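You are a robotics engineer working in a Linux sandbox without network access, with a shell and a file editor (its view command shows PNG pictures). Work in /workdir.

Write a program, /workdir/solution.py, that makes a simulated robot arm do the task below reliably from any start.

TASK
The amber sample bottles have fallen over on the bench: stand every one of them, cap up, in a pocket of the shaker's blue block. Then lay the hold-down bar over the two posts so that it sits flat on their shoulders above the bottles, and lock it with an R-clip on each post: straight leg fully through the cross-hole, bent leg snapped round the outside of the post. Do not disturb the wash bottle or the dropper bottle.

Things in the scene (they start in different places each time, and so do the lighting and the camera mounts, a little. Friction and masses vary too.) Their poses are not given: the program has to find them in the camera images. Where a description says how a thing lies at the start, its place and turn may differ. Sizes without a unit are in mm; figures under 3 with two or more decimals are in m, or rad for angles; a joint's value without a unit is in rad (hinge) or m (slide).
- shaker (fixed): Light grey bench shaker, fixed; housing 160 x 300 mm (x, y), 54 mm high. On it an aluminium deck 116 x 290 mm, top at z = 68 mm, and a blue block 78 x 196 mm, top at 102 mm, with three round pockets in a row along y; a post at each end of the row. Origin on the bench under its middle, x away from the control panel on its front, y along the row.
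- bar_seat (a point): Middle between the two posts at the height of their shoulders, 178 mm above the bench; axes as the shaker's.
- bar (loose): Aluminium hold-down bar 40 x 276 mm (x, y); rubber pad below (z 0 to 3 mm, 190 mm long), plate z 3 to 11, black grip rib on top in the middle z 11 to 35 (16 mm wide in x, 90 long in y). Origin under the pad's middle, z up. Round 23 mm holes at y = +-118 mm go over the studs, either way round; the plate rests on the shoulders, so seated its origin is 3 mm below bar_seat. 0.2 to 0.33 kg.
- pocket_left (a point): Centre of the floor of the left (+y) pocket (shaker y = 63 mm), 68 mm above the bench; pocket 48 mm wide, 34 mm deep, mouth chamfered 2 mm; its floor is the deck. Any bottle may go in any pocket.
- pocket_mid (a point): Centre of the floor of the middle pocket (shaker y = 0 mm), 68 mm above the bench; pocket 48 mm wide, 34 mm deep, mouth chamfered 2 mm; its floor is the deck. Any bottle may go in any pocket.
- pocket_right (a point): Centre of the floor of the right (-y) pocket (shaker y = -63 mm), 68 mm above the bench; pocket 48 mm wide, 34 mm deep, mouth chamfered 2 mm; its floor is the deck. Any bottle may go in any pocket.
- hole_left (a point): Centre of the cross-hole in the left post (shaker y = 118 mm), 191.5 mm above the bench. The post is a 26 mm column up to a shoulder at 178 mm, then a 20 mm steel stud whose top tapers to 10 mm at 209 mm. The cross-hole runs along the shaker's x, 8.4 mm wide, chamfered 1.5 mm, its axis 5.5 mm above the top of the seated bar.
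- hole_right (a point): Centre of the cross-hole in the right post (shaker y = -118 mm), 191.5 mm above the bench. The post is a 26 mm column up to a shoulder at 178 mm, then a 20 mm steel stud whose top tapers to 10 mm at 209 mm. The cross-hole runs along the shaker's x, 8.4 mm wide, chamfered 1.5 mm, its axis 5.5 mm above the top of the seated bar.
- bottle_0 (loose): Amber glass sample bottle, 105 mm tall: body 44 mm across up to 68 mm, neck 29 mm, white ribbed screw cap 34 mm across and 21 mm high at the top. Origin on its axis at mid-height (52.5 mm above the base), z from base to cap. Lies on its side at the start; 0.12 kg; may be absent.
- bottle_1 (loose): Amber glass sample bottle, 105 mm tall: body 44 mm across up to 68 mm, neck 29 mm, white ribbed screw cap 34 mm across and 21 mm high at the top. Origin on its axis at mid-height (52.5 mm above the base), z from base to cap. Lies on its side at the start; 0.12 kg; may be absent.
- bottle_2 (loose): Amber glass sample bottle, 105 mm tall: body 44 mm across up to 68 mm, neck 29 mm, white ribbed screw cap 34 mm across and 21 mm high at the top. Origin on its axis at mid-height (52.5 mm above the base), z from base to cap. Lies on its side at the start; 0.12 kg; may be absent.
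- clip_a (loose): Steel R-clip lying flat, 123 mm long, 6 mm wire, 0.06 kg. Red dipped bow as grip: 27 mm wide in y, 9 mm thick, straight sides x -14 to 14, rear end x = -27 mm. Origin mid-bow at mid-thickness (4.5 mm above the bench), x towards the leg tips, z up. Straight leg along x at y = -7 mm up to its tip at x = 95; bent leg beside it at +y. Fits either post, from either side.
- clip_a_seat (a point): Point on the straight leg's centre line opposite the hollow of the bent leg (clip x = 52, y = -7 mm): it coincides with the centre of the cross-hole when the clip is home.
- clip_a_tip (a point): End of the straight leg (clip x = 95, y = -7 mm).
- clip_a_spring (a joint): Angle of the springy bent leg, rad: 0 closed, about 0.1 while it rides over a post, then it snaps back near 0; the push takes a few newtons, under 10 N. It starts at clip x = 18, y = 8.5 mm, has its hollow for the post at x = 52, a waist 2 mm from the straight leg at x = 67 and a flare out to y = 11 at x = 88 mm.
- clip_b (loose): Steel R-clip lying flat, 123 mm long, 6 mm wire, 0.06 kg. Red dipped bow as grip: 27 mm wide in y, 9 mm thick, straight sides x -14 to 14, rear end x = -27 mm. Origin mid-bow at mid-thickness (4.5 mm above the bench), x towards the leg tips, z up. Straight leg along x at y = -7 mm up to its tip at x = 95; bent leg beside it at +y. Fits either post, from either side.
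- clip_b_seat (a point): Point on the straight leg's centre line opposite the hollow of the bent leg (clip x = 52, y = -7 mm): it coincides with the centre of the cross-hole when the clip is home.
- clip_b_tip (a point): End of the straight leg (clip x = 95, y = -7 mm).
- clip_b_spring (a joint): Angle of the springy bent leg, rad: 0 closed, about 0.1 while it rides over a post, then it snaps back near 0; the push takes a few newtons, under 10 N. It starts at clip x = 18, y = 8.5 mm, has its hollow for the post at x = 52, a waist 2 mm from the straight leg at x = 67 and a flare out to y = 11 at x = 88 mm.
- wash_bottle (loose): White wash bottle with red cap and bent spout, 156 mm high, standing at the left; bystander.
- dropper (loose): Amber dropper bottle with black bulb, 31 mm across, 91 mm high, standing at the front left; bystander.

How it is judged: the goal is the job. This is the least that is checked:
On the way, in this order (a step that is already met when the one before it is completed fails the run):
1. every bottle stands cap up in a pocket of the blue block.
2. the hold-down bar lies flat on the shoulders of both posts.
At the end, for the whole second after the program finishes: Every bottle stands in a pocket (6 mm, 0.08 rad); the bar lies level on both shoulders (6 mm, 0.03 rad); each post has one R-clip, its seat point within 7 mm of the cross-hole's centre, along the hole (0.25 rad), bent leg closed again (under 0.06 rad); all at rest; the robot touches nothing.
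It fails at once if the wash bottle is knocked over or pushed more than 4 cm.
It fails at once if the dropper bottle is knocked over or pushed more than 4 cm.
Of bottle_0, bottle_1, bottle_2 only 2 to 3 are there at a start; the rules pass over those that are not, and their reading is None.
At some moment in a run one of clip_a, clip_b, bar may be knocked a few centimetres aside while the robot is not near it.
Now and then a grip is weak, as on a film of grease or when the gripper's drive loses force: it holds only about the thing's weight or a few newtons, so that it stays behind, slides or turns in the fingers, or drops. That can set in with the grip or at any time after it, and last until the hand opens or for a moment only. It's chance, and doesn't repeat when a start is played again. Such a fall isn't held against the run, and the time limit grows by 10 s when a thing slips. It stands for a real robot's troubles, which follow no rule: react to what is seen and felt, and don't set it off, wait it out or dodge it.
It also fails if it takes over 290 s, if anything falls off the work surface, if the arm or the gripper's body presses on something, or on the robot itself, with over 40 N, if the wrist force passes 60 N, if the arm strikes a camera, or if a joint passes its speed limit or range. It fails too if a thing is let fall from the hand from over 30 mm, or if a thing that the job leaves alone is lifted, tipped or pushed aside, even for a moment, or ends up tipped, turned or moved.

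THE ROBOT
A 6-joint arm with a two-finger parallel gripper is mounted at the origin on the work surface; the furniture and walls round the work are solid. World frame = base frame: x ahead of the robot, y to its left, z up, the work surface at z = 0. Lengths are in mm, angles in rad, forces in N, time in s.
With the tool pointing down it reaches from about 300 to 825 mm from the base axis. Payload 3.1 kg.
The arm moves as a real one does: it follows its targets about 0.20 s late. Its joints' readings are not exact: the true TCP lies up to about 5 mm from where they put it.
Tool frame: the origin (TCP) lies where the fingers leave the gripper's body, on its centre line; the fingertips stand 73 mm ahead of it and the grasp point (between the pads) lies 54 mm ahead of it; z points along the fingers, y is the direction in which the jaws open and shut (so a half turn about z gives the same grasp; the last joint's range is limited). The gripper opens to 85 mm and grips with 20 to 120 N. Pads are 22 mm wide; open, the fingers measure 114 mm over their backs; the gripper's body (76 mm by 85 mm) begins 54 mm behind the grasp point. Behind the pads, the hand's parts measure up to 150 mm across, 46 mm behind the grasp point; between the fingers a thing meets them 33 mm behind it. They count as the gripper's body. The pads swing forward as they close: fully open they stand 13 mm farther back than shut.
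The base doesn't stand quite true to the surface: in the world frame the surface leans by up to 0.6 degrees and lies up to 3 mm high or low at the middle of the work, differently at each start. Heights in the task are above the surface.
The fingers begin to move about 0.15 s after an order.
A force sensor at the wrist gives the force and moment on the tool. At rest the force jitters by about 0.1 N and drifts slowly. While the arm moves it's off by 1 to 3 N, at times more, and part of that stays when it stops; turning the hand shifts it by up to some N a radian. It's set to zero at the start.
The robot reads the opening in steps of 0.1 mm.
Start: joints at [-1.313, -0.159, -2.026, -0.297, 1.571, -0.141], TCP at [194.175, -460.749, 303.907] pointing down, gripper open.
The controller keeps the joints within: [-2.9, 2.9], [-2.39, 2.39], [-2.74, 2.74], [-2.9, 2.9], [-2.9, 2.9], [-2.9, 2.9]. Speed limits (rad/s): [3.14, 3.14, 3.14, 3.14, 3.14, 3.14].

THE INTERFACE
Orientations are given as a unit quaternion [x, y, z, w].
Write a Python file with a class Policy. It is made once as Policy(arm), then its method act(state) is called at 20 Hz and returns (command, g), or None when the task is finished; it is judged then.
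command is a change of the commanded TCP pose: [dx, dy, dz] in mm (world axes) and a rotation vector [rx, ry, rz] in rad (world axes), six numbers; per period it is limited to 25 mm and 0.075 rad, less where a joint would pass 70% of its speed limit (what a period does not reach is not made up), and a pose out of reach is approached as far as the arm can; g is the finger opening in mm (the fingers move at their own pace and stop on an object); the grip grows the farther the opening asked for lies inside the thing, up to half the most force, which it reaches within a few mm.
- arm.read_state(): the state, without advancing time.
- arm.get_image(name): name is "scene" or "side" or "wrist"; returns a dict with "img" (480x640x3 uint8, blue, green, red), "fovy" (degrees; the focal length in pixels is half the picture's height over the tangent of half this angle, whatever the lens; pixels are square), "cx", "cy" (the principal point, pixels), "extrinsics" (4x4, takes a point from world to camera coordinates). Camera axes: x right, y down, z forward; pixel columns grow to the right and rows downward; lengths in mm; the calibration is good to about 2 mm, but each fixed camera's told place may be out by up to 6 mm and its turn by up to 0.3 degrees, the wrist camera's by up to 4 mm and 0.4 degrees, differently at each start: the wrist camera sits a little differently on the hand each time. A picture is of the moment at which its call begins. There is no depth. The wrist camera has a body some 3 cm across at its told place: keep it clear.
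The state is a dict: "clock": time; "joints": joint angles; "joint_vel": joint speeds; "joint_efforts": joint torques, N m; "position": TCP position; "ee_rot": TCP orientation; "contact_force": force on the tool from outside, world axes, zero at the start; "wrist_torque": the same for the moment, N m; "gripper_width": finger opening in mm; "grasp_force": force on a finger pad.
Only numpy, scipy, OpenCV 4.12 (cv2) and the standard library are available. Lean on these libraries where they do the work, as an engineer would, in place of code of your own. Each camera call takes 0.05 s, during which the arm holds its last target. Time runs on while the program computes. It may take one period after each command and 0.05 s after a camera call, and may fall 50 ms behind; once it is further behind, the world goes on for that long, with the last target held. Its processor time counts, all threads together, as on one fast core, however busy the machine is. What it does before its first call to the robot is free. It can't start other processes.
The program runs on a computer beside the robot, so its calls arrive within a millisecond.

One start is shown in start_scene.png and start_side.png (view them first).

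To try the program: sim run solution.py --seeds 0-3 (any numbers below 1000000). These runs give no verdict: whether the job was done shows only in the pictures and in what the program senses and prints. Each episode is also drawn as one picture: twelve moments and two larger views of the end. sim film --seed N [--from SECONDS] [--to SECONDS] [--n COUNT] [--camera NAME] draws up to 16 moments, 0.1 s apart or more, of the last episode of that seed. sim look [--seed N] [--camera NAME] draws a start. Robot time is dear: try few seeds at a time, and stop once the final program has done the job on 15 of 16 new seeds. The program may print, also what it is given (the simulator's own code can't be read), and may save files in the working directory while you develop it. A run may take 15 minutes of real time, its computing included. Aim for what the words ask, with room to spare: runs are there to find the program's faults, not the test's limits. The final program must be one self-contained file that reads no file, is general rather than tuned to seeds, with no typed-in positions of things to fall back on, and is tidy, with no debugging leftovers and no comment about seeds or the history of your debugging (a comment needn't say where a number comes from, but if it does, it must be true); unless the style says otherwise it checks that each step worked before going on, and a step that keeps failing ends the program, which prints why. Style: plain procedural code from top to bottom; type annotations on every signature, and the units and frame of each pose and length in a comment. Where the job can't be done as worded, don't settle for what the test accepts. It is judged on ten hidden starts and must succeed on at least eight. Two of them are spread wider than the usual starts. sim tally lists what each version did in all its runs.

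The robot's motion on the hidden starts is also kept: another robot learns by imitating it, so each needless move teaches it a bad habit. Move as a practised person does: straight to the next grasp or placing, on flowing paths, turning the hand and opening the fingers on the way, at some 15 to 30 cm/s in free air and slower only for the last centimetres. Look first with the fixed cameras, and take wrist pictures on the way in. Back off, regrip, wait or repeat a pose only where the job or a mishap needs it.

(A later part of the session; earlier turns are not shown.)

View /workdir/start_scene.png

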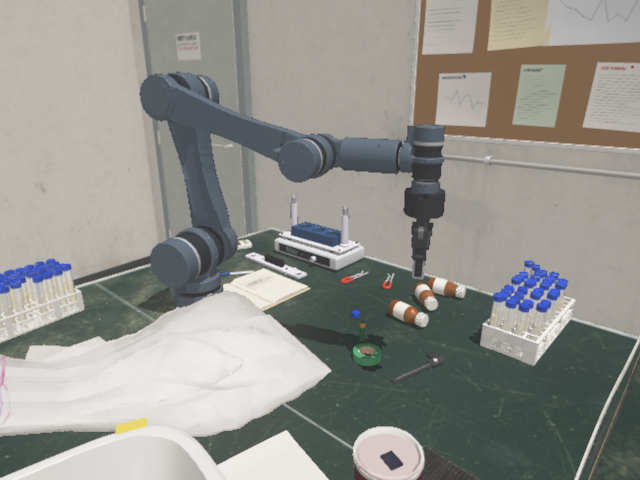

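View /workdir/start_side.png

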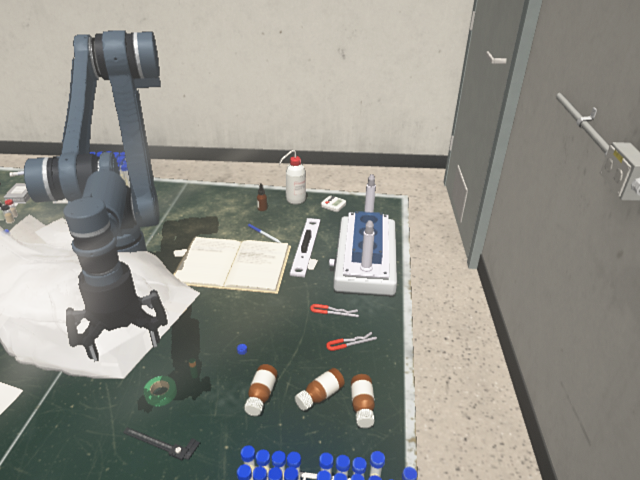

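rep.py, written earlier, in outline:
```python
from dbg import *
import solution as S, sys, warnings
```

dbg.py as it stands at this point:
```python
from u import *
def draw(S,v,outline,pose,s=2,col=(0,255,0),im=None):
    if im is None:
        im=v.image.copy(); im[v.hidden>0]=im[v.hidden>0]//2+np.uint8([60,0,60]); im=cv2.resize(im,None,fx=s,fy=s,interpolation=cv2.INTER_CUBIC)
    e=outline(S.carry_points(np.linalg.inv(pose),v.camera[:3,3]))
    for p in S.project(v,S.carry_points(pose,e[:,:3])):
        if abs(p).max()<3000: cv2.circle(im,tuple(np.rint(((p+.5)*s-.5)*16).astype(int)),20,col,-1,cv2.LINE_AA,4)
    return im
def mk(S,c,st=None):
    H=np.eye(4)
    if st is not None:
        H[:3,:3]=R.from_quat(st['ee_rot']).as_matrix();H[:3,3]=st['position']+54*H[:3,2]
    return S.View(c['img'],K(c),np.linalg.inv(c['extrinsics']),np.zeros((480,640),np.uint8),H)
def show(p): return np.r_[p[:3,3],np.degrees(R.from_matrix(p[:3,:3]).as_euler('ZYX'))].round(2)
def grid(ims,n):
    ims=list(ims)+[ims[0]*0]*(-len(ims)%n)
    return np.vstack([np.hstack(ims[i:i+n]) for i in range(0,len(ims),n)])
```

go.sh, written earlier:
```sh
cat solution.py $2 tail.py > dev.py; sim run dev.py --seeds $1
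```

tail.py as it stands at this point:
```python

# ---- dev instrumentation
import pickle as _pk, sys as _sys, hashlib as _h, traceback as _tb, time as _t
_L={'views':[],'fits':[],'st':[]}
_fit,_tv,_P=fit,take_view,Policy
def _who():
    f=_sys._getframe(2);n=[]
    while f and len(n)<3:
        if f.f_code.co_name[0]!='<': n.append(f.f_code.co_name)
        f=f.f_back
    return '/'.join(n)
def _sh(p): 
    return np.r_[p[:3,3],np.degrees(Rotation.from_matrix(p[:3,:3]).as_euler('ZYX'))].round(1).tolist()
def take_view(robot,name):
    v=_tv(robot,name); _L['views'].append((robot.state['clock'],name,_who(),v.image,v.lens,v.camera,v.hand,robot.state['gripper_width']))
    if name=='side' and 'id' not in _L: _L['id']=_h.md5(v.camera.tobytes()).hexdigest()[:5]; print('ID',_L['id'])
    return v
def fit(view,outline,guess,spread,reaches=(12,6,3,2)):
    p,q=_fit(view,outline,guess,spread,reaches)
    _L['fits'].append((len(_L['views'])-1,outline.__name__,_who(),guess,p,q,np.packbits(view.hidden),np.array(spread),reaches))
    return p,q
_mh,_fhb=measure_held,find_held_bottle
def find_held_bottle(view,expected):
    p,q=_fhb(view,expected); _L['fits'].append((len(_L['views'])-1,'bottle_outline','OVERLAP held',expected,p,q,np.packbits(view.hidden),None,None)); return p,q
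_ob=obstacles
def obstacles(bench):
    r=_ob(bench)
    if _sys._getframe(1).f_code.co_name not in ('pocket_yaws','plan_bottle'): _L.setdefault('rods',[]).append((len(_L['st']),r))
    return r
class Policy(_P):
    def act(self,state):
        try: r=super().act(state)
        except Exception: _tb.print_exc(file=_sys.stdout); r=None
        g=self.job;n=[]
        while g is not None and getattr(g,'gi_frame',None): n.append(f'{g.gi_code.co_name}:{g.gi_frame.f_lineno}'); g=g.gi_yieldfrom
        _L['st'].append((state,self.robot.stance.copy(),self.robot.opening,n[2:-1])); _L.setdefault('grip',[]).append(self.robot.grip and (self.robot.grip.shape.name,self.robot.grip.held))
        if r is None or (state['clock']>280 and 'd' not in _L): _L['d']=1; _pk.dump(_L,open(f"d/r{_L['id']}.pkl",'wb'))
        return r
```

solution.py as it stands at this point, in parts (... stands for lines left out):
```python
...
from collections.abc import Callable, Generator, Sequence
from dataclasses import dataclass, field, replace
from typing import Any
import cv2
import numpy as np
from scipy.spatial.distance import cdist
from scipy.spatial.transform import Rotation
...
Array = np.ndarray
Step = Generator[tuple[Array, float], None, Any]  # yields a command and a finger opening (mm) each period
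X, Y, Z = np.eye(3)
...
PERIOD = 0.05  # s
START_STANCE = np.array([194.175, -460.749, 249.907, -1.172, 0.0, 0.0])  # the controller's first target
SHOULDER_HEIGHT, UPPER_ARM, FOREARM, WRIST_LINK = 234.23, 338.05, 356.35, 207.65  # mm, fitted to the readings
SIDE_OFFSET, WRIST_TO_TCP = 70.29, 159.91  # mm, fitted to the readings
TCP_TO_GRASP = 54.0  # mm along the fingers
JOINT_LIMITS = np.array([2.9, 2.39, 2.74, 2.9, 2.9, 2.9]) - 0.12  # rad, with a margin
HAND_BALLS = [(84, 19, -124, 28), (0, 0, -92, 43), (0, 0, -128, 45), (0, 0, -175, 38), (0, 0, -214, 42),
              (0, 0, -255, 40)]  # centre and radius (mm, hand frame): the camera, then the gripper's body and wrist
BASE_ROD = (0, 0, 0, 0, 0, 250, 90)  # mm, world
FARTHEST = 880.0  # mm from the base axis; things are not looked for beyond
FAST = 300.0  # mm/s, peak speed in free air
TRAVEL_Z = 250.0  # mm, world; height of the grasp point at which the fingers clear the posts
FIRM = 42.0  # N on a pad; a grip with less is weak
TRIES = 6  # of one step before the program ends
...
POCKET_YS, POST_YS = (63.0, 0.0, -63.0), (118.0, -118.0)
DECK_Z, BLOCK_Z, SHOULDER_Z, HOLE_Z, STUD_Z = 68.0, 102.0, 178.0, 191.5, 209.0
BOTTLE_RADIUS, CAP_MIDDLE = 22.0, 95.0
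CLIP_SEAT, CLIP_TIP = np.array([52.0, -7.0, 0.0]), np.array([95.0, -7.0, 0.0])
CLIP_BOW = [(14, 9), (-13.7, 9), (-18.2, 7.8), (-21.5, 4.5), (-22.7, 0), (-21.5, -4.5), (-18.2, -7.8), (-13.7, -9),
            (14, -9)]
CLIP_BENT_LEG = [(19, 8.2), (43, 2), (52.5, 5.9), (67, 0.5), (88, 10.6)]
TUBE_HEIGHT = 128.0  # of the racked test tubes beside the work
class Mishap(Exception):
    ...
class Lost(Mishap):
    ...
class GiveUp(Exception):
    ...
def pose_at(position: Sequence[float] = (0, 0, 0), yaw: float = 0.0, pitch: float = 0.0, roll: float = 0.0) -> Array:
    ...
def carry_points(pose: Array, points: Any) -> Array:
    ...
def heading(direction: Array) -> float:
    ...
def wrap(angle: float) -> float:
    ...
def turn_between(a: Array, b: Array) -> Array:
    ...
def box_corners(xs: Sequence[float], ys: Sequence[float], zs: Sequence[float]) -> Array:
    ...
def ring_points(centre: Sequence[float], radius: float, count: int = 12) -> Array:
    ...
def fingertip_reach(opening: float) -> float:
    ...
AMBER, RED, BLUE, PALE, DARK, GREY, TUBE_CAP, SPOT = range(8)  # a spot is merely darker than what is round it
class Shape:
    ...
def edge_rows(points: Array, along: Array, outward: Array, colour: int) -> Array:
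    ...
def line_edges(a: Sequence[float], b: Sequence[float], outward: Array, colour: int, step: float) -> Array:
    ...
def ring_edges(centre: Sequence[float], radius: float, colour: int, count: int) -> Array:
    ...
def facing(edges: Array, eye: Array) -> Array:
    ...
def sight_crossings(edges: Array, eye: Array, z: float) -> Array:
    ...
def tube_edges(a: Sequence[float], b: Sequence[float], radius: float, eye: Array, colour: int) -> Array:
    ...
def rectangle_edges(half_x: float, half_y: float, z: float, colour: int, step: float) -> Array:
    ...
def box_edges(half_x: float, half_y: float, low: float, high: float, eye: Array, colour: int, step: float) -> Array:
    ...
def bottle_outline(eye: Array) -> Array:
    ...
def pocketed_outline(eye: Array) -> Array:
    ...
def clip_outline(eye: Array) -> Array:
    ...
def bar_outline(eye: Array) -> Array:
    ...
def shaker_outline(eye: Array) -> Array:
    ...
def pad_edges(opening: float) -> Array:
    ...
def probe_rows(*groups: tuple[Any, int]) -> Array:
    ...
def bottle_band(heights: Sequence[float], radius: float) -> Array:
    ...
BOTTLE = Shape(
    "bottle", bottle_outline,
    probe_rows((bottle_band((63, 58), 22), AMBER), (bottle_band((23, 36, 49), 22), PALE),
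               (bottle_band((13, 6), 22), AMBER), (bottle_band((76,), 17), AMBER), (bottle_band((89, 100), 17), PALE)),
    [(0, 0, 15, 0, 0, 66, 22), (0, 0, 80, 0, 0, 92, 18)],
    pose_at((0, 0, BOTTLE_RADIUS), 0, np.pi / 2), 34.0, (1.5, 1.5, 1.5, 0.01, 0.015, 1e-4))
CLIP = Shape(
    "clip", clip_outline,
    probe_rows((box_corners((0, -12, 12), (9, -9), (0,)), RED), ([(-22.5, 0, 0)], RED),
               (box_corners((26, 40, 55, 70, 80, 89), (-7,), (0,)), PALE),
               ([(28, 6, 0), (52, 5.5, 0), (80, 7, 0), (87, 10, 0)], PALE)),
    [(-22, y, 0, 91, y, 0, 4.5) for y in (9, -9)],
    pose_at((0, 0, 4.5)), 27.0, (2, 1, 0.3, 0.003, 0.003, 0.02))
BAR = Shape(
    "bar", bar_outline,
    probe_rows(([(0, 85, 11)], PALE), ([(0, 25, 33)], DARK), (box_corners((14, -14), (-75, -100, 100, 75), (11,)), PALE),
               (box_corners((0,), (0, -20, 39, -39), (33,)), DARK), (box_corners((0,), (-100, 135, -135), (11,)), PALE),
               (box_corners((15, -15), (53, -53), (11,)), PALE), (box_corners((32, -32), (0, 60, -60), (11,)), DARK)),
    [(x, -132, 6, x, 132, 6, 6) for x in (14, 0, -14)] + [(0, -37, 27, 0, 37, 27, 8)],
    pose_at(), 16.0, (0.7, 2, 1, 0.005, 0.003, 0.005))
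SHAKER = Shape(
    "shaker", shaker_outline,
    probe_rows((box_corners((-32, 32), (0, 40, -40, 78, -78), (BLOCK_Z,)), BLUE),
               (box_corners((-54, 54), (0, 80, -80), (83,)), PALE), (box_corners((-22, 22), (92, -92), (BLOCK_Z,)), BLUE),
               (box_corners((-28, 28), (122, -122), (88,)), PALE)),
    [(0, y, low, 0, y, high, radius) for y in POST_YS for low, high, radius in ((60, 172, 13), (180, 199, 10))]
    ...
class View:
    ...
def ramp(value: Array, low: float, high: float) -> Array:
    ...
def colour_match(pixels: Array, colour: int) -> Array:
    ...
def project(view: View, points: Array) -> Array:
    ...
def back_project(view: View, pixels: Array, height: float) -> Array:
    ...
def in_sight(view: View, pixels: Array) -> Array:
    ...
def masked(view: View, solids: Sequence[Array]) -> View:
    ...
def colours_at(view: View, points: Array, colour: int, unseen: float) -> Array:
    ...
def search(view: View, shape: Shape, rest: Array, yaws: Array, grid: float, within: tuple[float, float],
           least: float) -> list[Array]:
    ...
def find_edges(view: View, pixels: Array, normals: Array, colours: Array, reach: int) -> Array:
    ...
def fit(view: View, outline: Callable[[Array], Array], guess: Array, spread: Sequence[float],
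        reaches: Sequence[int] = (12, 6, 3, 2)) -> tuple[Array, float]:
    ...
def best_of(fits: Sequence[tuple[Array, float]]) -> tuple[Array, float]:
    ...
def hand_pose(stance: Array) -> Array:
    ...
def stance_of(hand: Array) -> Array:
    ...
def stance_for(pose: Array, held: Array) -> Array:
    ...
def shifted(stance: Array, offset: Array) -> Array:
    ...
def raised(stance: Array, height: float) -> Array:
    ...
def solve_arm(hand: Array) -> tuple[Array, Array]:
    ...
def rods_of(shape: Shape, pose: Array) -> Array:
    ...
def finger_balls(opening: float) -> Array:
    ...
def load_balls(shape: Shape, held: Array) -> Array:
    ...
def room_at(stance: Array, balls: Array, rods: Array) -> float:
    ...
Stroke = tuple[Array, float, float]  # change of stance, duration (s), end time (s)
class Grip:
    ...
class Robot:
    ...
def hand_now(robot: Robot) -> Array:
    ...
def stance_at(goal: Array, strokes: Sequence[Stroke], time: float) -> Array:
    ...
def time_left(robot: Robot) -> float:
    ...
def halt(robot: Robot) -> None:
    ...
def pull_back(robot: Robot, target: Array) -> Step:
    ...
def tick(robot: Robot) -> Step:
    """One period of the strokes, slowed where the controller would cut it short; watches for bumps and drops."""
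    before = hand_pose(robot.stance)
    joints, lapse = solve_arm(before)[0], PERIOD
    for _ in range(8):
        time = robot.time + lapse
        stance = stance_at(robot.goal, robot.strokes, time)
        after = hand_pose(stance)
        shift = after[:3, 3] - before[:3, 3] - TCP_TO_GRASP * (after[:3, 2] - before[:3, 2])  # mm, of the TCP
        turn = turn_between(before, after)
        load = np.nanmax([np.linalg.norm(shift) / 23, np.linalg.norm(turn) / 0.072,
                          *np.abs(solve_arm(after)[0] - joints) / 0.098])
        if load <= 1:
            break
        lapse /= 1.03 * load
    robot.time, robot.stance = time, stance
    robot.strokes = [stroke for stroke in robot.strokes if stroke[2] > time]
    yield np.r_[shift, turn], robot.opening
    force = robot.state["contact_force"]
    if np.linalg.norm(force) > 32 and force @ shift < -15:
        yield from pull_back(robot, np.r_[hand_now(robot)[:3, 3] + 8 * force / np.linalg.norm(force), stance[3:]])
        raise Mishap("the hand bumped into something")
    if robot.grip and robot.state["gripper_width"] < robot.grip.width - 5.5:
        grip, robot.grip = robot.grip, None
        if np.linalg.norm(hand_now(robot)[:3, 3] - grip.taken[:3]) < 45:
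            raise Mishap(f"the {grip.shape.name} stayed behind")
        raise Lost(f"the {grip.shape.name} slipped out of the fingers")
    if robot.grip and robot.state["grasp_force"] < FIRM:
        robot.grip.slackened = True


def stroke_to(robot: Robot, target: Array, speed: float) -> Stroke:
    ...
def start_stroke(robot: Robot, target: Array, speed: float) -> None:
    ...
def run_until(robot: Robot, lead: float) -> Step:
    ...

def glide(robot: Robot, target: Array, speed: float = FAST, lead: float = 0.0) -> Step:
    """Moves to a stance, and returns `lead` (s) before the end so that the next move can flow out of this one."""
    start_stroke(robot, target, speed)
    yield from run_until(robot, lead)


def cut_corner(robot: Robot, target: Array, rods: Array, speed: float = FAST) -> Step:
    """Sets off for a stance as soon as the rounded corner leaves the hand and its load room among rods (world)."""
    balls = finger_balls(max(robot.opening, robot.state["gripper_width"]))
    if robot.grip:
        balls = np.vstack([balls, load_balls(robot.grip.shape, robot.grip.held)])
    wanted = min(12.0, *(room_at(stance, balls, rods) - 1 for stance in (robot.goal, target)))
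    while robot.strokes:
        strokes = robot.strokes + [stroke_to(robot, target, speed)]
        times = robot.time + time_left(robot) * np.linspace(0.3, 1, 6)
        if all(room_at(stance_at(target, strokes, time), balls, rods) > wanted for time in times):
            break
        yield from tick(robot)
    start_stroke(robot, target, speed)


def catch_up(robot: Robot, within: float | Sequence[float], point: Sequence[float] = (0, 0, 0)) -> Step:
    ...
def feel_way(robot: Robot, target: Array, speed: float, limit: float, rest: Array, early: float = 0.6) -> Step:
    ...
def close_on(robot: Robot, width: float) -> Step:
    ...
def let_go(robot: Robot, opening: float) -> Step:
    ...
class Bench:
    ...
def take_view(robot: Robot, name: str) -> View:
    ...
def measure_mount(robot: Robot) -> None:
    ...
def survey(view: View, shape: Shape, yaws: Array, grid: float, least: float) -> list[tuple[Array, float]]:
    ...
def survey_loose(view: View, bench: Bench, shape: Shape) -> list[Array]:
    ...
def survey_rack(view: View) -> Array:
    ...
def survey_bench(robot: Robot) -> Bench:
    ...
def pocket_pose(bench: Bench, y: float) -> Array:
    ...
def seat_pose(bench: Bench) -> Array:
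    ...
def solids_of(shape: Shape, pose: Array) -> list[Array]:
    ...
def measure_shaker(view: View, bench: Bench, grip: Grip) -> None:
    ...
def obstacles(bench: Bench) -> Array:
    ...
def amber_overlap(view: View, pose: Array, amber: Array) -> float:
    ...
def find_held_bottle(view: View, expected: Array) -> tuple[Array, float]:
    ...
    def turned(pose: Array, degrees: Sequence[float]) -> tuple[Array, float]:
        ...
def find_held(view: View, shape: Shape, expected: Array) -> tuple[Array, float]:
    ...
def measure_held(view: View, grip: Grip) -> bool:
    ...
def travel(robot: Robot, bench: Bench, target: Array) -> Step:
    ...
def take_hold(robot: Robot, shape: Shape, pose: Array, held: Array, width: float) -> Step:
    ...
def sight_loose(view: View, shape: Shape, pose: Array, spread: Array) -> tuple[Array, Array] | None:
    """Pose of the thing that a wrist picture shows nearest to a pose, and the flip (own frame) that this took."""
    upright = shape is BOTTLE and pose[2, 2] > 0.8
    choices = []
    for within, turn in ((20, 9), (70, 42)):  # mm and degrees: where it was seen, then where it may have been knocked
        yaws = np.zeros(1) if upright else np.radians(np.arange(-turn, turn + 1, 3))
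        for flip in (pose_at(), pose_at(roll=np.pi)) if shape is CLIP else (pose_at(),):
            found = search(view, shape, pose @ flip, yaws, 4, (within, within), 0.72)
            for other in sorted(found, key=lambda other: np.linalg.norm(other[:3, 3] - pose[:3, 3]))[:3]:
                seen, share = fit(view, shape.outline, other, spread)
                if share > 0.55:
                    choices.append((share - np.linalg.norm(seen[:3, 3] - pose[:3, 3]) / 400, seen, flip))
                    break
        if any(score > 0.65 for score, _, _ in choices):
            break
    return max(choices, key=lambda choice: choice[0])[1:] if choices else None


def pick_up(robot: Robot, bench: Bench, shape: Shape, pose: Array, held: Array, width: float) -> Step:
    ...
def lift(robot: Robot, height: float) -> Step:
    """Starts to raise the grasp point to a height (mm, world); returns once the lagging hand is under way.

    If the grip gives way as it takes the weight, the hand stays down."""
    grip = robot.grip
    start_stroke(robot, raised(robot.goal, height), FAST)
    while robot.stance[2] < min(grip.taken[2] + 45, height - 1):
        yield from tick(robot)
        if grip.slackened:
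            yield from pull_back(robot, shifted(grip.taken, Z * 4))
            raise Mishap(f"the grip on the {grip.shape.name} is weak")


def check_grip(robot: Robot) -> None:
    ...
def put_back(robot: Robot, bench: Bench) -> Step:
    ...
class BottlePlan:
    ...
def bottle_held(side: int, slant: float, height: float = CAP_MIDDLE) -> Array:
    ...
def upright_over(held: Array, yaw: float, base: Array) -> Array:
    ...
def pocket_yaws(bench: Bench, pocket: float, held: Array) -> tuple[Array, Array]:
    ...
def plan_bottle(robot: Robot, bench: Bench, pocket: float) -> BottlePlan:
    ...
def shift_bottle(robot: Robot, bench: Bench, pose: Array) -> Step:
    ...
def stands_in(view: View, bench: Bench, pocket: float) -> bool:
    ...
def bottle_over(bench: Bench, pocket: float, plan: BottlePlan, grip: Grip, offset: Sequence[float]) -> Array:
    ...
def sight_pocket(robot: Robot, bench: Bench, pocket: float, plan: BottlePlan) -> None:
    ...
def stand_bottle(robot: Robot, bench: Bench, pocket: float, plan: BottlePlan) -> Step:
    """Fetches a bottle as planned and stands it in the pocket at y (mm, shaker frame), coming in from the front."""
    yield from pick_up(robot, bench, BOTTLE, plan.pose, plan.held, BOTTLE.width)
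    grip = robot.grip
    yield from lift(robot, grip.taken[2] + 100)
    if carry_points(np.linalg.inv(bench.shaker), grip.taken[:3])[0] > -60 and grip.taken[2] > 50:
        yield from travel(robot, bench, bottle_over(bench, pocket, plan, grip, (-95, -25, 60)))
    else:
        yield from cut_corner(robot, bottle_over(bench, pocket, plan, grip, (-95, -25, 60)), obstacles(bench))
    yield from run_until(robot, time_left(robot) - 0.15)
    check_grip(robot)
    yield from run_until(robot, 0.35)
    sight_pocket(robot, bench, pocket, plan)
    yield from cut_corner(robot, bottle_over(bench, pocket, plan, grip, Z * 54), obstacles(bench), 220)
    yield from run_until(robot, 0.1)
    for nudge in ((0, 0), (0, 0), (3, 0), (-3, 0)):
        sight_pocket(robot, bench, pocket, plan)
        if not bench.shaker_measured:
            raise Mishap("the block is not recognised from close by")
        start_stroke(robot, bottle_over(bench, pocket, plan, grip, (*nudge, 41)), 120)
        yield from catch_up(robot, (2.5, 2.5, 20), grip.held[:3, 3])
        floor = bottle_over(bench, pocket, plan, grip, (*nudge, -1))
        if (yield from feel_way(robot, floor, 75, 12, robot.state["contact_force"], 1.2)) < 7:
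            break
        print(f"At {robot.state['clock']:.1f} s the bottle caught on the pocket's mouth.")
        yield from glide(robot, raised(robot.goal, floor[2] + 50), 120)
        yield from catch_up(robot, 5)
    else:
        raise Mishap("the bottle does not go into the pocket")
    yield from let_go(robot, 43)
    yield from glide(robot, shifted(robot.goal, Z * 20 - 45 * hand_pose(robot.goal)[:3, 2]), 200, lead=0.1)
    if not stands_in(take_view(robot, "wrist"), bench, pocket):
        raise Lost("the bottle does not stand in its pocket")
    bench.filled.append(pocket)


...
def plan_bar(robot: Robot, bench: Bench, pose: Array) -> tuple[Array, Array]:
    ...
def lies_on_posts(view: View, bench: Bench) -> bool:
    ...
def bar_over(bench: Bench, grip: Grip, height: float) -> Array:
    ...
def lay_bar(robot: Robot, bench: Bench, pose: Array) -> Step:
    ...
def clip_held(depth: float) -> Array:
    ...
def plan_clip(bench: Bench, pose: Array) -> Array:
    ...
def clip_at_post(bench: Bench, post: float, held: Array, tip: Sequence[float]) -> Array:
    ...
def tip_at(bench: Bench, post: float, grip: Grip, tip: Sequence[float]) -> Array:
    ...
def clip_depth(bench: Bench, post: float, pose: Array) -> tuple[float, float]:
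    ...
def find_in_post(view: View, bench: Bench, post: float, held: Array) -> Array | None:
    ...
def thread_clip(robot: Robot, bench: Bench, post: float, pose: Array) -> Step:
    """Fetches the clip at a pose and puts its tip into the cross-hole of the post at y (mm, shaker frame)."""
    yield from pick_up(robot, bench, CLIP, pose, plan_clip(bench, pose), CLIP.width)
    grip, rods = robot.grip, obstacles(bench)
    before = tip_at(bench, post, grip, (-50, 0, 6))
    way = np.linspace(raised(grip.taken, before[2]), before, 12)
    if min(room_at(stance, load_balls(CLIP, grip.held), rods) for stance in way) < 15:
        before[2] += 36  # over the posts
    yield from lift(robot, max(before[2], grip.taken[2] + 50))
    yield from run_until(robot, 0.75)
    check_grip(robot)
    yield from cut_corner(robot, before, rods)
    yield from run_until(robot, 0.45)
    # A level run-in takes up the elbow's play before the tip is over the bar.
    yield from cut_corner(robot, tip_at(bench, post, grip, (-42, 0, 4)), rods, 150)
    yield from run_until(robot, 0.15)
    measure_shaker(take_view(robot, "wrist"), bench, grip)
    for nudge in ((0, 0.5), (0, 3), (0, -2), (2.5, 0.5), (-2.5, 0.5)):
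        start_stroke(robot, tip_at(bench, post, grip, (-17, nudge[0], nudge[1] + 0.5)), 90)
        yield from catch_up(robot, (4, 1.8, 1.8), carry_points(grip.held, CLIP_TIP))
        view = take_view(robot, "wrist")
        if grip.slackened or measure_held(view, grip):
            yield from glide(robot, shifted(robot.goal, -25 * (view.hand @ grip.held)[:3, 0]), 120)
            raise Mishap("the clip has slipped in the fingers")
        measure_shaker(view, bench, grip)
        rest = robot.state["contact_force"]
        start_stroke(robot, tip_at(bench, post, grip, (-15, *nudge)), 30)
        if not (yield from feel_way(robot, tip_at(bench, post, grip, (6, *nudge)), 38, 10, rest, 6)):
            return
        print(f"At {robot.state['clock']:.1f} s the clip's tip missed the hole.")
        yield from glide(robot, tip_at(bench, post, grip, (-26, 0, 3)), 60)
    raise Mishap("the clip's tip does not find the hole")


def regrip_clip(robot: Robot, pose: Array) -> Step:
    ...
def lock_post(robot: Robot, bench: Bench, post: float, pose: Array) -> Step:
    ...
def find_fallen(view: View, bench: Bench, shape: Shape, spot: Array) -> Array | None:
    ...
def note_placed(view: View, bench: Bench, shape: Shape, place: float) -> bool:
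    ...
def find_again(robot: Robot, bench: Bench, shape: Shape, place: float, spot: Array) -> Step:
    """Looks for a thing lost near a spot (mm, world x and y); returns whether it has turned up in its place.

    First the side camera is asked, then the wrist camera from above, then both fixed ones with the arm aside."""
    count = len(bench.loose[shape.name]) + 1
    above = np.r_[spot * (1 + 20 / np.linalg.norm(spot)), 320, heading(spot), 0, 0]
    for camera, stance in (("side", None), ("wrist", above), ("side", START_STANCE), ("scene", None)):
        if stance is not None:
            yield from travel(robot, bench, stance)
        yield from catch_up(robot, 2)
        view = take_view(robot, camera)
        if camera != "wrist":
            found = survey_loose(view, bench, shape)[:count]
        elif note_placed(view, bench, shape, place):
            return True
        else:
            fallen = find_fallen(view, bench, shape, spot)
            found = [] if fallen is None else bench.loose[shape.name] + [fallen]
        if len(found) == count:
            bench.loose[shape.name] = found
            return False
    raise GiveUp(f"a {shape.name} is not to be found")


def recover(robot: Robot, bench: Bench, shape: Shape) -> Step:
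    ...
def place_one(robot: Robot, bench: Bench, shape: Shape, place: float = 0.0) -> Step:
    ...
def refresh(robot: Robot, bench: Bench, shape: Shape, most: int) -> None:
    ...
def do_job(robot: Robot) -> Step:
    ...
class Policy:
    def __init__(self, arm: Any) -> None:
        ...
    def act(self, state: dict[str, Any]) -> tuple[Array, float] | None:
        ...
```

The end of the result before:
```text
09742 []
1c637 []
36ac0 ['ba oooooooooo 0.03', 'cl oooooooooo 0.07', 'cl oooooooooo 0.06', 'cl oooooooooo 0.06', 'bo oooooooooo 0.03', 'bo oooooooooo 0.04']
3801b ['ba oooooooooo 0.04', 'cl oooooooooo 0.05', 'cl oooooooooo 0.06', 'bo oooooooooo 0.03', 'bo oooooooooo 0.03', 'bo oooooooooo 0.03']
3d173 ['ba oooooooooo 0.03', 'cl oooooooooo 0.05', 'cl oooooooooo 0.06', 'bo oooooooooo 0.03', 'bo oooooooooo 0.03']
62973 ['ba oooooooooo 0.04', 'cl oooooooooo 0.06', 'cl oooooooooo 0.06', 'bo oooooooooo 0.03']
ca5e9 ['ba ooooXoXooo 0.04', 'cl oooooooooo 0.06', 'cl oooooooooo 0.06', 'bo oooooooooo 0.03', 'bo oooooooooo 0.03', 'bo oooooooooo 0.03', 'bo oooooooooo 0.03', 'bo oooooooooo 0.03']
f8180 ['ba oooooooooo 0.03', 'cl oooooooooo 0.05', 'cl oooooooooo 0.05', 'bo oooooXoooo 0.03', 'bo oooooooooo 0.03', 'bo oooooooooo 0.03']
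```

```bash
cd /workdir && cat > t12.py <<'E'
import sys,time,glob; sys.argv=['x','f8180']
import rep
from rep import *
rng=np.random.default_rng(1)
log=[];_f=S.fit
def ff(*a):
    r=_f(*a);log.append(r);return r
S.fit=ff
for f in sorted(glob.glob('d/r*.pkl')):
    L=rep.L=pickle.load(open(f,'rb'));o=[]
    for shp in (S.BAR,):
      for x in L['fits']:
        if x[1]==shp.outline.__name__ and x[2].startswith('sight_loose') and x[5]>.7:
            v=V(x[0]);v.hidden=np.unpackbits(x[6]).reshape(480,640);true=x[4];r='';T=0
            for k in range(30):
                d=55;a=rng.uniform(0,7);log.clear()
                p=true.copy();p[:3,:3]=S.pose_at(yaw=rng.uniform(-1,1)*.4)[:3,:3]@p[:3,:3];p[:2,3]+=d*np.array([np.cos(a),np.sin(a)])*rng.uniform(.3,1)
                t=time.process_time();g=S.sight_loose(v,shp,p,np.r_[6,6,6,.08*np.abs(p[2,:3])+.006]);T=max(T,time.process_time()-t)
                c='-' if g is None else 'o' if np.linalg.norm(g[0][:3,3]-true[:3,3])<5 and g[1][2,2]>0 else 'X';r+=c
                if c!='o': print([(show(np.linalg.inv(true)@q)[[0,1,3]].round().tolist(),round(s,2)) for q,s in log])
            print(f,r,T)
E
python3 t12.py
```

```text
[([53.0, -16.0, -28.0], 0.1), ([53.0, -5.0, -39.0], 0.08), ([47.0, -41.0, 23.0], 0.09), ([53.0, -56.0, -55.0], 0.08)]
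d/r36ac0.pkl oooooooooooooooooooooooooooo-o 0.2082960000000007
d/r3801b.pkl oooooooooooooooooooooooooooooo 0.17746403900000018
d/r3d173.pkl oooooooooooooooooooooooooooooo 0.1298112619999987
d/r62973.pkl oooooooooooooooooooooooooooooo 0.11613442099999993
[([34.0, -6.0, -16.0], 0.11), ([36.0, -14.0, -26.0], 0.1), ([-0.0, 19.0, -0.0], 0.55)]
[([-47.0, -25.0, 43.0], 0.06), ([-0.0, -11.0, 0.0], 0.58)]
d/rca5e9.pkl ooooo-oXoooooooooooooooooooooo 0.17668764999999986
d/rf8180.pkl oooooooooooooooooooooooooooooo 0.1768389379999995
```

```bash
cd /workdir && sed -i 's/                if share > 0.55:\n//' solution.py && python3 - <<'E'
s=open('solution.py').read()
a='''                if share > 0.55:
                    choices.append'''
assert s.count(a)==1
s=s.replace(a,'''                if share > (0.65 if shape is BAR else 0.55):
                    choices.append''')
open('solution.py','w').write(s)
E
cat >> tail.py <<'E'
_P2=Policy
class Policy(_P2):
    n={};t0=None;until=-1
    def act(self,state):
        r=super().act(state);g=self.robot.grip;t=state['clock']
        if 'DROPS' not in globals() or r is None: return r
        if g and self.t0 is None:
            self.t0=t;k=g.shape.name;self.n[k]=self.n.get(k,0)+1;self.when=DROPS.get(_L.get('id'),{}).get((k,self.n[k]));self.w=g.shape.width
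        if not g: self.t0=None
        if g and self.when and t-self.t0>self.when: self.when=None;self.until=t+.25;print(f'TEST DROP {g.shape.name} at {t:.1f}',hand_now(self.robot)[:3,3].round())
        return (r[0],self.w+3) if t<self.until else r
E
cat > drops.py <<'E'

DROPS={'f8180':{('bottle',1):1.2,('clip',1):1.3},'3d173':{('bottle',2):2.6,('clip',2):1.5},'3801b':{('bar',1):1.0}}
E
bash go.sh 2-4 drops.py | grep -v -e printed -e drawn
```

```text
seed 2: stopped at 10.15 s: the arm or the gripper's body pressed on something with over 40 N (gripper body on shaker_c36) (10.15 s, 0.12 s of it while the program computed)
  peaks (forces smoothed over 0.04 s; joint_speed as a share of its limit): {'wrist_N': 42.21, 'joint_speed': 0.62}
    ID f8180
    TEST DROP bottle at 4.5 [ 537. -253.  142.]
    At 5.0 s the bottle slipped out of the fingers.
seed 3: ran (55.54 s, 0.79 s of it while the program computed)
  peaks (forces smoothed over 0.04 s; joint_speed as a share of its limit): {'wrist_N': 4.86, 'joint_speed': 0.62}
    ID 3d173
    At 12.1 s the grip on the bottle is weak.
    TEST DROP clip at 39.8 [471.   4. 205.]
    At 40.4 s the clip slipped out of the fingers.
    Done: 2 bottles stand in the block and the bar is locked on both posts.
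seed 4: ran (44.33 s, 0.83 s of it while the program computed)
  peaks (forces smoothed over 0.04 s; joint_speed as a share of its limit): {'wrist_N': 11.31, 'joint_speed': 0.6}
    ID 3801b
    TEST DROP bar at 34.2 [535. 131. 207.]
    At 34.8 s the bar slipped out of the fingers.
    Stopped: a bar is not to be found.
3 run
```

```bash
cd /workdir && sim film --seed 2 --from 4.5 --to 10.1 --n 12 --camera side; sim film --seed 4 --from 33.8 --to 44 --n 12 --camera side; python3 rep.py 3801b i 34 50; ls pics | tail
```

```text
picture: /workdir/pics/part_0_2.png
picture: /workdir/pics/part_1_4.png
film_29_4.png
film_3_0.png
look_1.png
look_2.png
look_3.png
look_4.png
look_5.png
look_6.png
part_0_2.png
part_1_4.png
```

View /workdir/pics/part_0_2.png

View /workdir/a.png

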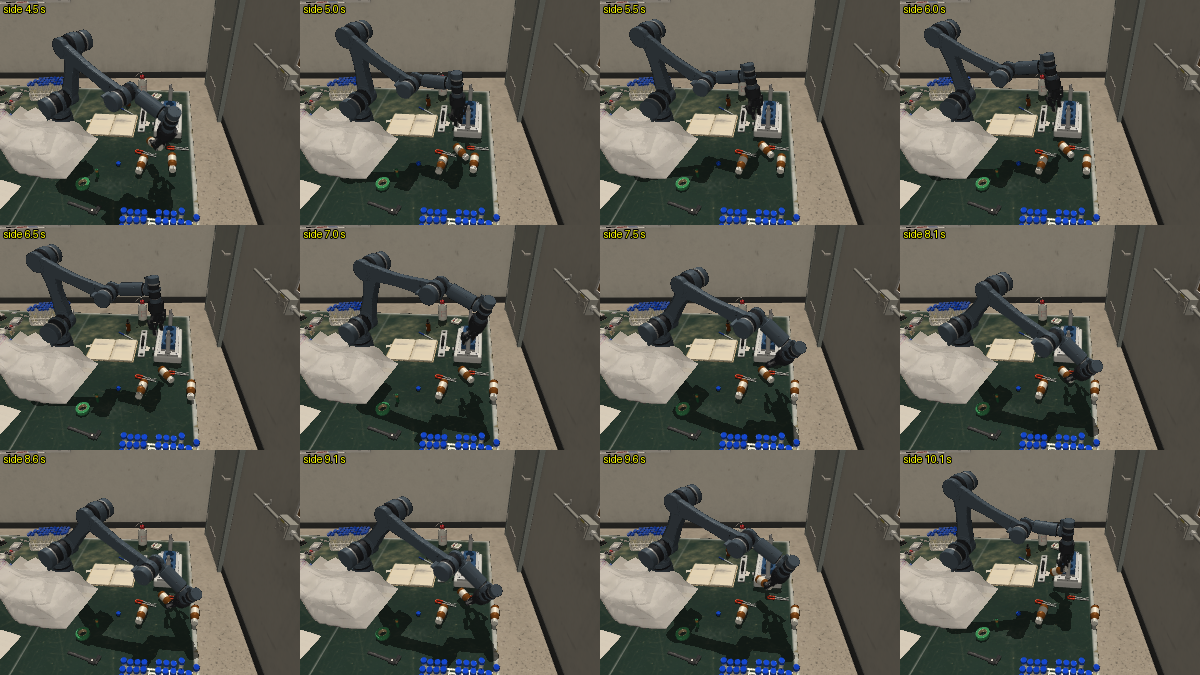

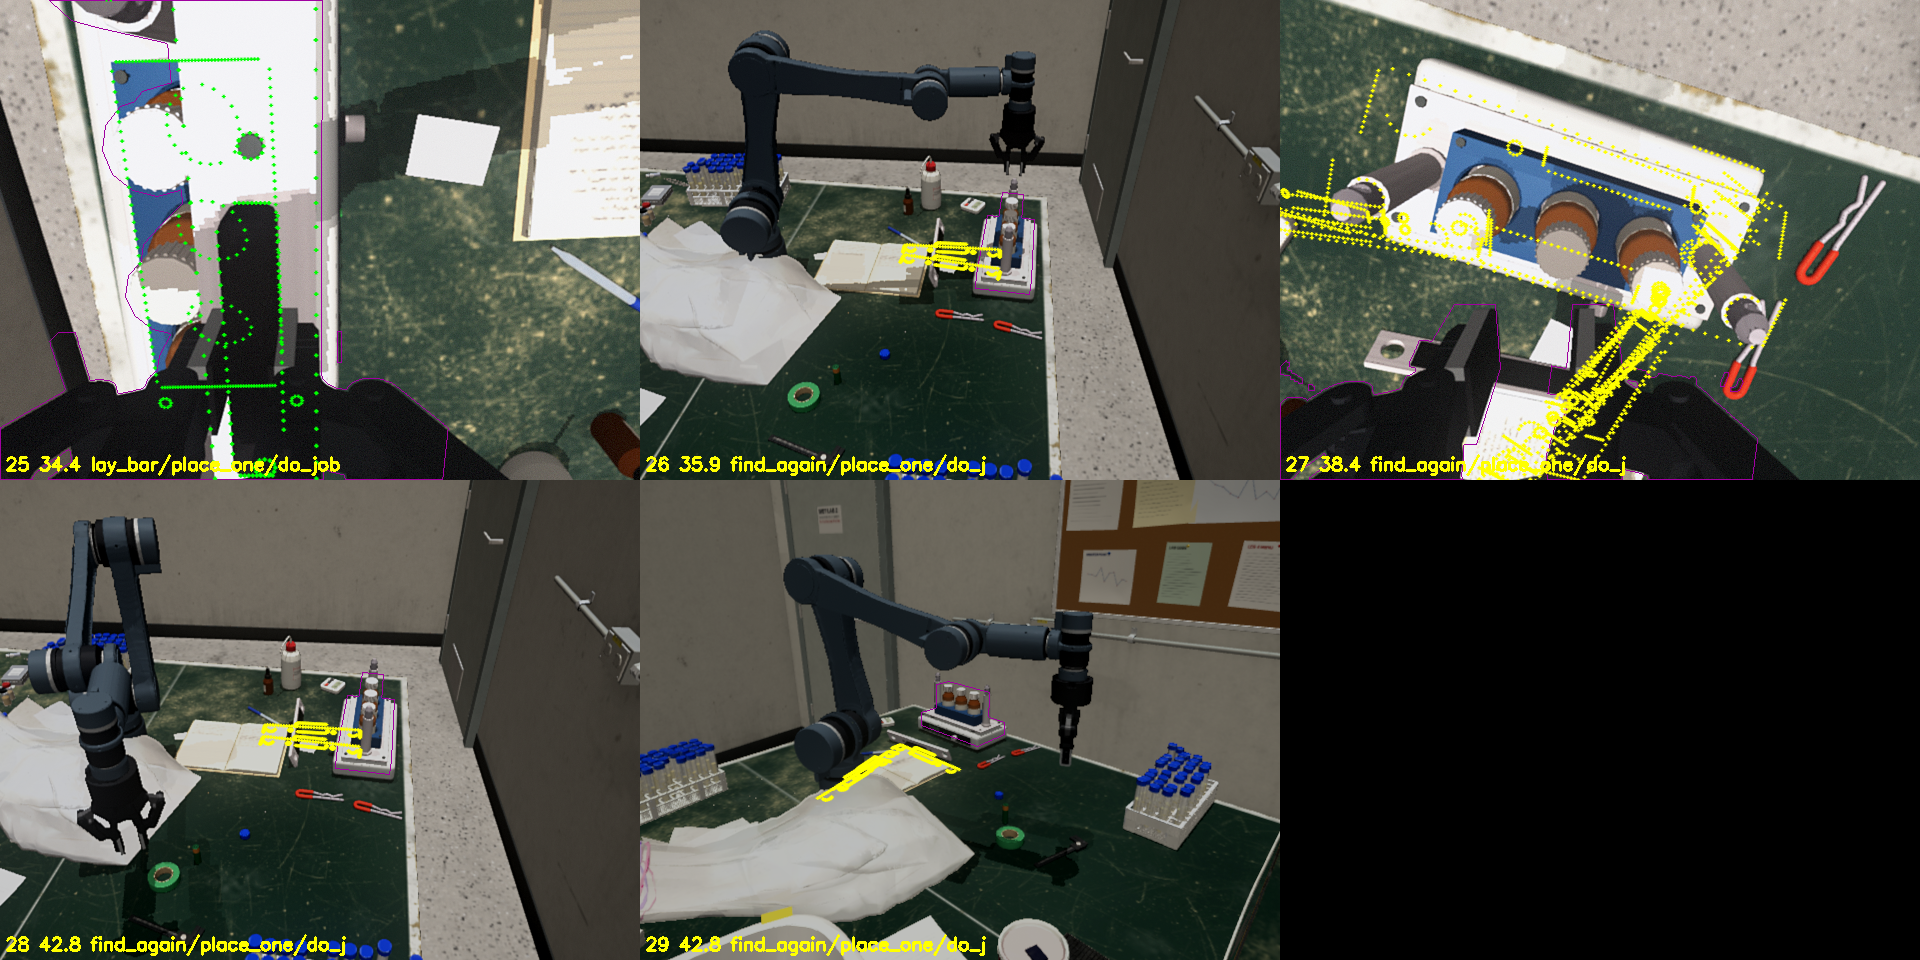

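```bash
cd /workdir && python3 - <<'E'
s=open('solution.py').read()
def rep(a,b):
    global s
    assert s.count(a)==1,(s.count(a),a)
    s=s.replace(a,b)
rep('''def cut_corner(robot: Robot, target: Array, rods: Array, speed: float = FAST) -> Step:
    """Sets off for a stance as soon as the rounded corner leaves the hand and its load room among rods (world)."""
    balls = finger_balls(max(robot.opening, robot.state["gripper_width"]))
    if robot.grip:
        balls = np.vstack([balls, load_balls(robot.grip.shape, robot.grip.held)])
''','''def moving_balls(robot: Robot) -> Array:
    """Rows of centre and radius (mm, hand frame) that fill the fingers and what they hold."""
    balls = finger_balls(max(robot.opening, robot.state["gripper_width"]))
    return np.vstack([balls, load_balls(robot.grip.shape, robot.grip.held)]) if robot.grip else balls


def way_is_clear(robot: Robot, target: Array, rods: Array) -> bool:
    """Whether going straight on to a stance leaves the hand and its load room among rods (world)."""
    balls = moving_balls(robot)
    rooms = [room_at(stance, balls, rods) for stance in np.linspace(robot.goal, target, 20)]
    return min(rooms) > min(15.0, rooms[0] - 1, rooms[-1] - 1)


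def cut_corner(robot: Robot, target: Array, rods: Array, speed: float = FAST) -> Step:
    """Sets off for a stance as soon as the rounded corner leaves the hand and its load room among rods (world)."""
    balls = moving_balls(robot)
''')
a=s.index('    if carry_points(np.linalg.inv(bench.shaker), grip.taken[:3])[0] > -60');b=s.index('    yield from run_until(robot, time_left(robot) - 0.15)')
s=s[:a]+'''    before = bottle_over(bench, pocket, plan, grip, (-95, -25, 60))
    if way_is_clear(robot, before, rods):
        yield from cut_corner(robot, before, rods)
    else:
        yield from travel(robot, bench, before)
'''+s[b:]
rep('''    grip = robot.grip
    yield from lift(robot, grip.taken[2] + 100)''','''    grip, rods = robot.grip, obstacles(bench)
    yield from lift(robot, grip.taken[2] + 100)''')
rep("grip, Z * 54), obstacles(bench), 220)","grip, Z * 54), rods, 220)")
rep('spot * (1 + 20 / np.linalg.norm(spot))','spot * (1 - 30 / np.linalg.norm(spot))')
rep('''        if stance is not None:
            yield from travel''','''        if stance is not None:
            robot.opening = 85.0
            yield from travel''')
open('solution.py','w').write(s)
t=open('tail.py').read()
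t=t.replace("if r is None or (state['clock']>280 and 'd' not in _L):","if r is None or ((state['clock']>280 or np.linalg.norm(state['contact_force'])>27) and 'd' not in _L):")
open('tail.py','w').write(t)
E
for i in 3d173 3801b 36ac0 ca5e9 62973 f8180; do echo $i; python3 rep.py $i c | cut -c1-150; done
cat > t13.py <<'E'
from dbg import *
import solution as S, glob, time, copy
class A:
    def get_image(s,n): return d[n]
for f in sorted(glob.glob('d/s*.pkl')):
    if 'surv' in f: continue
    d=pickle.load(open(f,'rb'));r=S.Robot(A(),d['st']);S.measure_mount(r);b=S.survey_bench(r)
    n=len(b.loose['bottle']);o=[]
    for py in (S.POCKET_YS if n==3 else S.POCKET_YS[:0:-1]):
        pl=S.plan_bottle(r,b,py);del b.loose['bottle'][pl.index];g=S.stance_for(pl.pose,pl.held)
        r.grip=S.Grip(S.BOTTLE,pl.held,34,g);r.goal=S.shifted(g,S.Z*100);r.opening=26;r.state['gripper_width']=32;rods=S.obstacles(b)
        t=S.bottle_over(b,py,pl,r.grip,(-95,-25,60));t2=S.bottle_over(b,py,pl,r.grip,(0,0,54));bl=S.moving_balls(r)
        o.append((g[:2].round().tolist(),round(np.degrees(g[4])),S.way_is_clear(r,t,rods),*(round(min(S.room_at(x,bl,rods) for x in np.linspace(p,q,30))) for p,q in ((r.goal,t),(t,t2)))));b.filled.append(py);r.goal=t2
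    print(f[3:8],o)
E
python3 t13.py
```

```text
3d173
2.8-3.1 room 6 at 3.0 ['stand_bottle:1129', 'pick_up:983', 'take_hold:936', 'close_on:708']
6.2-6.3 room 3 at 6.3 ['stand_bottle:1147', 'catch_up:679']
8.0-8.0 room 8 at 8.0 ['stand_bottle:1129', 'pick_up:968', 'travel:928', 'run_until:647']
18.1-18.1 room 2 at 18.1 ['stand_bottle:1147', 'catch_up:679']
19.8-19.8 room 8 at 19.8 ['lay_bar:1190', 'pick_up:968', 'travel:928', 'run_until:647']
24.4-24.4 room 7 at 24.4 ['lay_bar:1203', 'catch_up:679']
26.2-26.2 room 7 at 26.2 ['lock_post:1322', 'thread_clip:1268', 'pick_up:968', 'travel:928', 'run_until:647']
32.2-32.3 room 4 at 32.3 ['lock_post:1322', 'thread_clip:1285', 'catch_up:679']
39.8-39.9 room 3 at 39.9 ['lock_post:1322', 'thread_clip:1285', 'catch_up:679']
49.9-50.2 room -2 at 50.1 ['lock_post:1322', 'thread_clip:1278', 'run_until:647']
51.1-51.3 room 3 at 51.3 ['lock_post:1322', 'thread_clip:1285', 'catch_up:679']
3801b
6.8-6.9 room 2 at 6.9 ['stand_bottle:1147', 'catch_up:679']
16.2-16.4 room -0 at 16.4 ['stand_bottle:1147', 'catch_up:679']
18.1-18.1 room 9 at 18.1 ['stand_bottle:1157', 'glide:653', 'run_until:647']
18.4-18.4 room 8 at 18.4 ['stand_bottle:1129', 'pick_up:968', 'travel:928', 'run_until:647']
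28.1-28.5 room -2 at 28.5 ['stand_bottle:1147', 'catch_up:679']
29.9-30.1 room 8 at 30.1 ['stand_bottle:1157', 'glide:653', 'run_until:647']
30.2-30.2 room 5 at 30.2 ['lay_bar:1190', 'pick_up:968', 'travel:928', 'run_until:647']
36ac0
7.4-7.5 room 0 at 7.5 ['stand_bottle:1138', 'catch_up:676']
13.6-14.3 room 5 at 13.9 ['stand_bottle:1120', 'pick_up:978', 'take_hold:934', 'close_on:705']
17.7-17.9 room -1 at 17.9 ['stand_bottle:1138', 'catch_up:676']
19.7-19.9 room 8 at 19.8 ['stand_bottle:1148', 'glide:650', 'run_until:644']
20.1-20.1 room 4 at 20.1 ['stand_bottle:1120', 'pick_up:963', 'travel:926', 'run_until:644']
23.7-24.4 room 6 at 24.1 ['stand_bottle:1120', 'pick_up:978', 'take_hold:934', 'close_on:705']
27.5-27.8 room -2 at 27.8 ['stand_bottle:1138', 'catch_up:676']
29.6-29.8 room 6 at 29.7 ['stand_bottle:1148', 'glide:650', 'run_until:644']
30.0-30.0 room 5 at 30.0 ['lay_bar:1181', 'pick_up:963', 'travel:926', 'run_until:644']
34.5-34.5 room 6 at 34.5 ['lay_bar:1194', 'catch_up:676']
36.9-36.9 room 7 at 36.9 ['lock_post:1313', 'thread_clip:1259', 'pick_up:963', 'travel:926', 'run_until:644']
42.6-43.3 room -1 at 43.0 ['lock_post:1313', 'thread_clip:1279', 'glide:650', 'run_until:644']
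53.0-53.1 room 5 at 53.1 ['lock_post:1313', 'thread_clip:1276', 'catch_up:676']
60.8-60.9 room 5 at 60.9 ['lock_post:1313', 'thread_clip:1276', 'catch_up:676']
ca5e9
6.8-6.9 room 4 at 6.9 ['stand_bottle:1138', 'catch_up:676']
16.0-16.3 room -2 at 16.3 ['stand_bottle:1138', 'catch_up:676']
18.0-18.0 room 7 at 18.0 ['stand_bottle:1120', 'pick_up:963', 'travel:926', 'run_until:644']
20.8-22.3 room -1 at 21.1 ['stand_bottle:1120', 'pick_up:978', 'take_hold:932', 'feel_way:697']
43.8-44.0 room -1 at 44.0 ['stand_bottle:1138', 'catch_up:676']
45.8-46.0 room 8 at 45.9 ['stand_bottle:1148', 'glide:650', 'run_until:644']
46.1-46.1 room 8 at 46.1 ['lay_bar:1181', 'pick_up:963', 'travel:926', 'run_until:644']
50.7-50.8 room 5 at 50.8 ['lay_bar:1194', 'catch_up:676']
53.2-53.2 room 7 at 53.2 ['lock_post:1313', 'thread_clip:1259', 'pick_up:963', 'travel:926', 'run_until:644']
58.7-58.8 room 5 at 58.8 ['lock_post:1313', 'thread_clip:1276', 'catch_up:676']
66.4-66.5 room 4 at 66.5 ['lock_post:1313', 'thread_clip:1276', 'catch_up:676']
62973
6.4-6.6 room -1 at 6.6 ['stand_bottle:1138', 'catch_up:676']
8.8-8.8 room 6 at 8.8 ['stand_bottle:1120', 'pick_up:963', 'travel:926', 'run_until:644']
16.6-16.6 room 4 at 16.6 ['stand_bottle:1138', 'catch_up:676']
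27.6-27.6 room 8 at 27.6 ['lay_bar:1194', 'catch_up:676']
30.0-30.0 room 6 at 30.0 ['lock_post:1313', 'thread_clip:1259', 'pick_up:963', 'travel:926', 'run_until:644']
35.9-36.0 room 5 at 36.0 ['lock_post:1313', 'thread_clip:1276', 'catch_up:676']
44.0-44.1 room 5 at 44.1 ['lock_post:1313', 'thread_clip:1276', 'catch_up:676']
f8180
6.9-6.9 room 6 at 6.9 ['stand_bottle:1138', 'catch_up:676']
8.7-8.8 room 8 at 8.8 ['stand_bottle:1148', 'glide:650', 'run_until:644']
15.7-15.8 room 3 at 15.8 ['stand_bottle:1138', 'catch_up:676']
17.6-17.7 room 9 at 17.6 ['stand_bottle:1148', 'glide:650', 'run_until:644']
17.9-17.9 room 5 at 17.9 ['stand_bottle:1120', 'pick_up:963', 'travel:926', 'run_until:644']
24.6-24.8 room -1 at 24.8 ['stand_bottle:1138', 'catch_up:676']
26.6-26.8 room 8 at 26.7 ['stand_bottle:1148', 'glide:650', 'run_until:644']
26.9-26.9 room 7 at 26.9 ['lay_bar:1181', 'pick_up:963', 'travel:926', 'run_until:644']
33.3-33.4 room 5 at 33.4 ['lay_bar:1194', 'catch_up:676']
35.8-35.8 room 7 at 35.8 ['lock_post:1313', 'thread_clip:1259', 'pick_up:963', 'travel:926', 'run_until:644']
44.5-44.6 room 5 at 44.6 ['lock_post:1313', 'thread_clip:1276', 'catch_up:676']
0.pkl [([658.0, -315.0], -40, True, 46, 11), ([410.0, -353.0], -40, True, 50, 11)]
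1.pkl [([568.0, -354.0], -40, True, 30, 11), ([422.0, -336.0], -40, True, 39, 11), ([627.0, -311.0], -40, True, 39, 11)]
1f354 [([572.0, -275.0], -33, True, 29, 11), ([417.0, -376.0], 42, True, 50, 11), ([482.0, -396.0], 42, True, 50, 11)]
24618 [([479.0, -310.0], -40, True, 50, 11), ([594.0, -392.0], 42, True, 43, 11)]
2ef6b [([466.0, -356.0], -40, True, 32, 11), ([612.0, -376.0], 42, True, 32, 11), ([546.0, -267.0], -40, True, 49, 11)]
52887 [([378.0, -399.0], -40, True, 35, 11), ([604.0, -330.0], -40, True, 25, 11), ([490.0, -320.0], -40, True, 42, 11)]
60d1b [([552.0, -336.0], -40, True, 36, 11), ([603.0, -270.0], -40, True, 20, 11), ([441.0, -281.0], -40, True, 44, 11)]
621da [([535.0, -331.0], -40, True, 50, 11), ([610.0, -354.0], -40, True, 37, 11), ([406.0, -418.0], 33, True, 50, 11)]
632f2 [([642.0, -264.0], -40, False, 0, 11), ([536.0, -293.0], -40, True, 43, 11), ([436.0, -359.0], -33, True, 36, 11)]
77a0d [([382.0, -343.0], -40, True, 39, 11), ([468.0, -269.0], -40, True, 50, 11), ([554.0, -363.0], -33, True, 46, 11)]
884a3 [([403.0, -361.0], -40, True, 50, 11), ([526.0, -415.0], 33, True, 45, 11)]
89a1f [([582.0, -289.0], -40, True, 34, 11), ([668.0, -285.0], -40, False, 14, 11), ([466.0, -366.0], -33, True, 39, 11)]
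cd861 [([475.0, -344.0], -40, True, 32, 11), ([375.0, -273.0], -40, True, 50, 11)]
dc716 [([536.0, -297.0], -40, True, 50, 11), ([459.0, -393.0], 33, True, 50, 11)]
```

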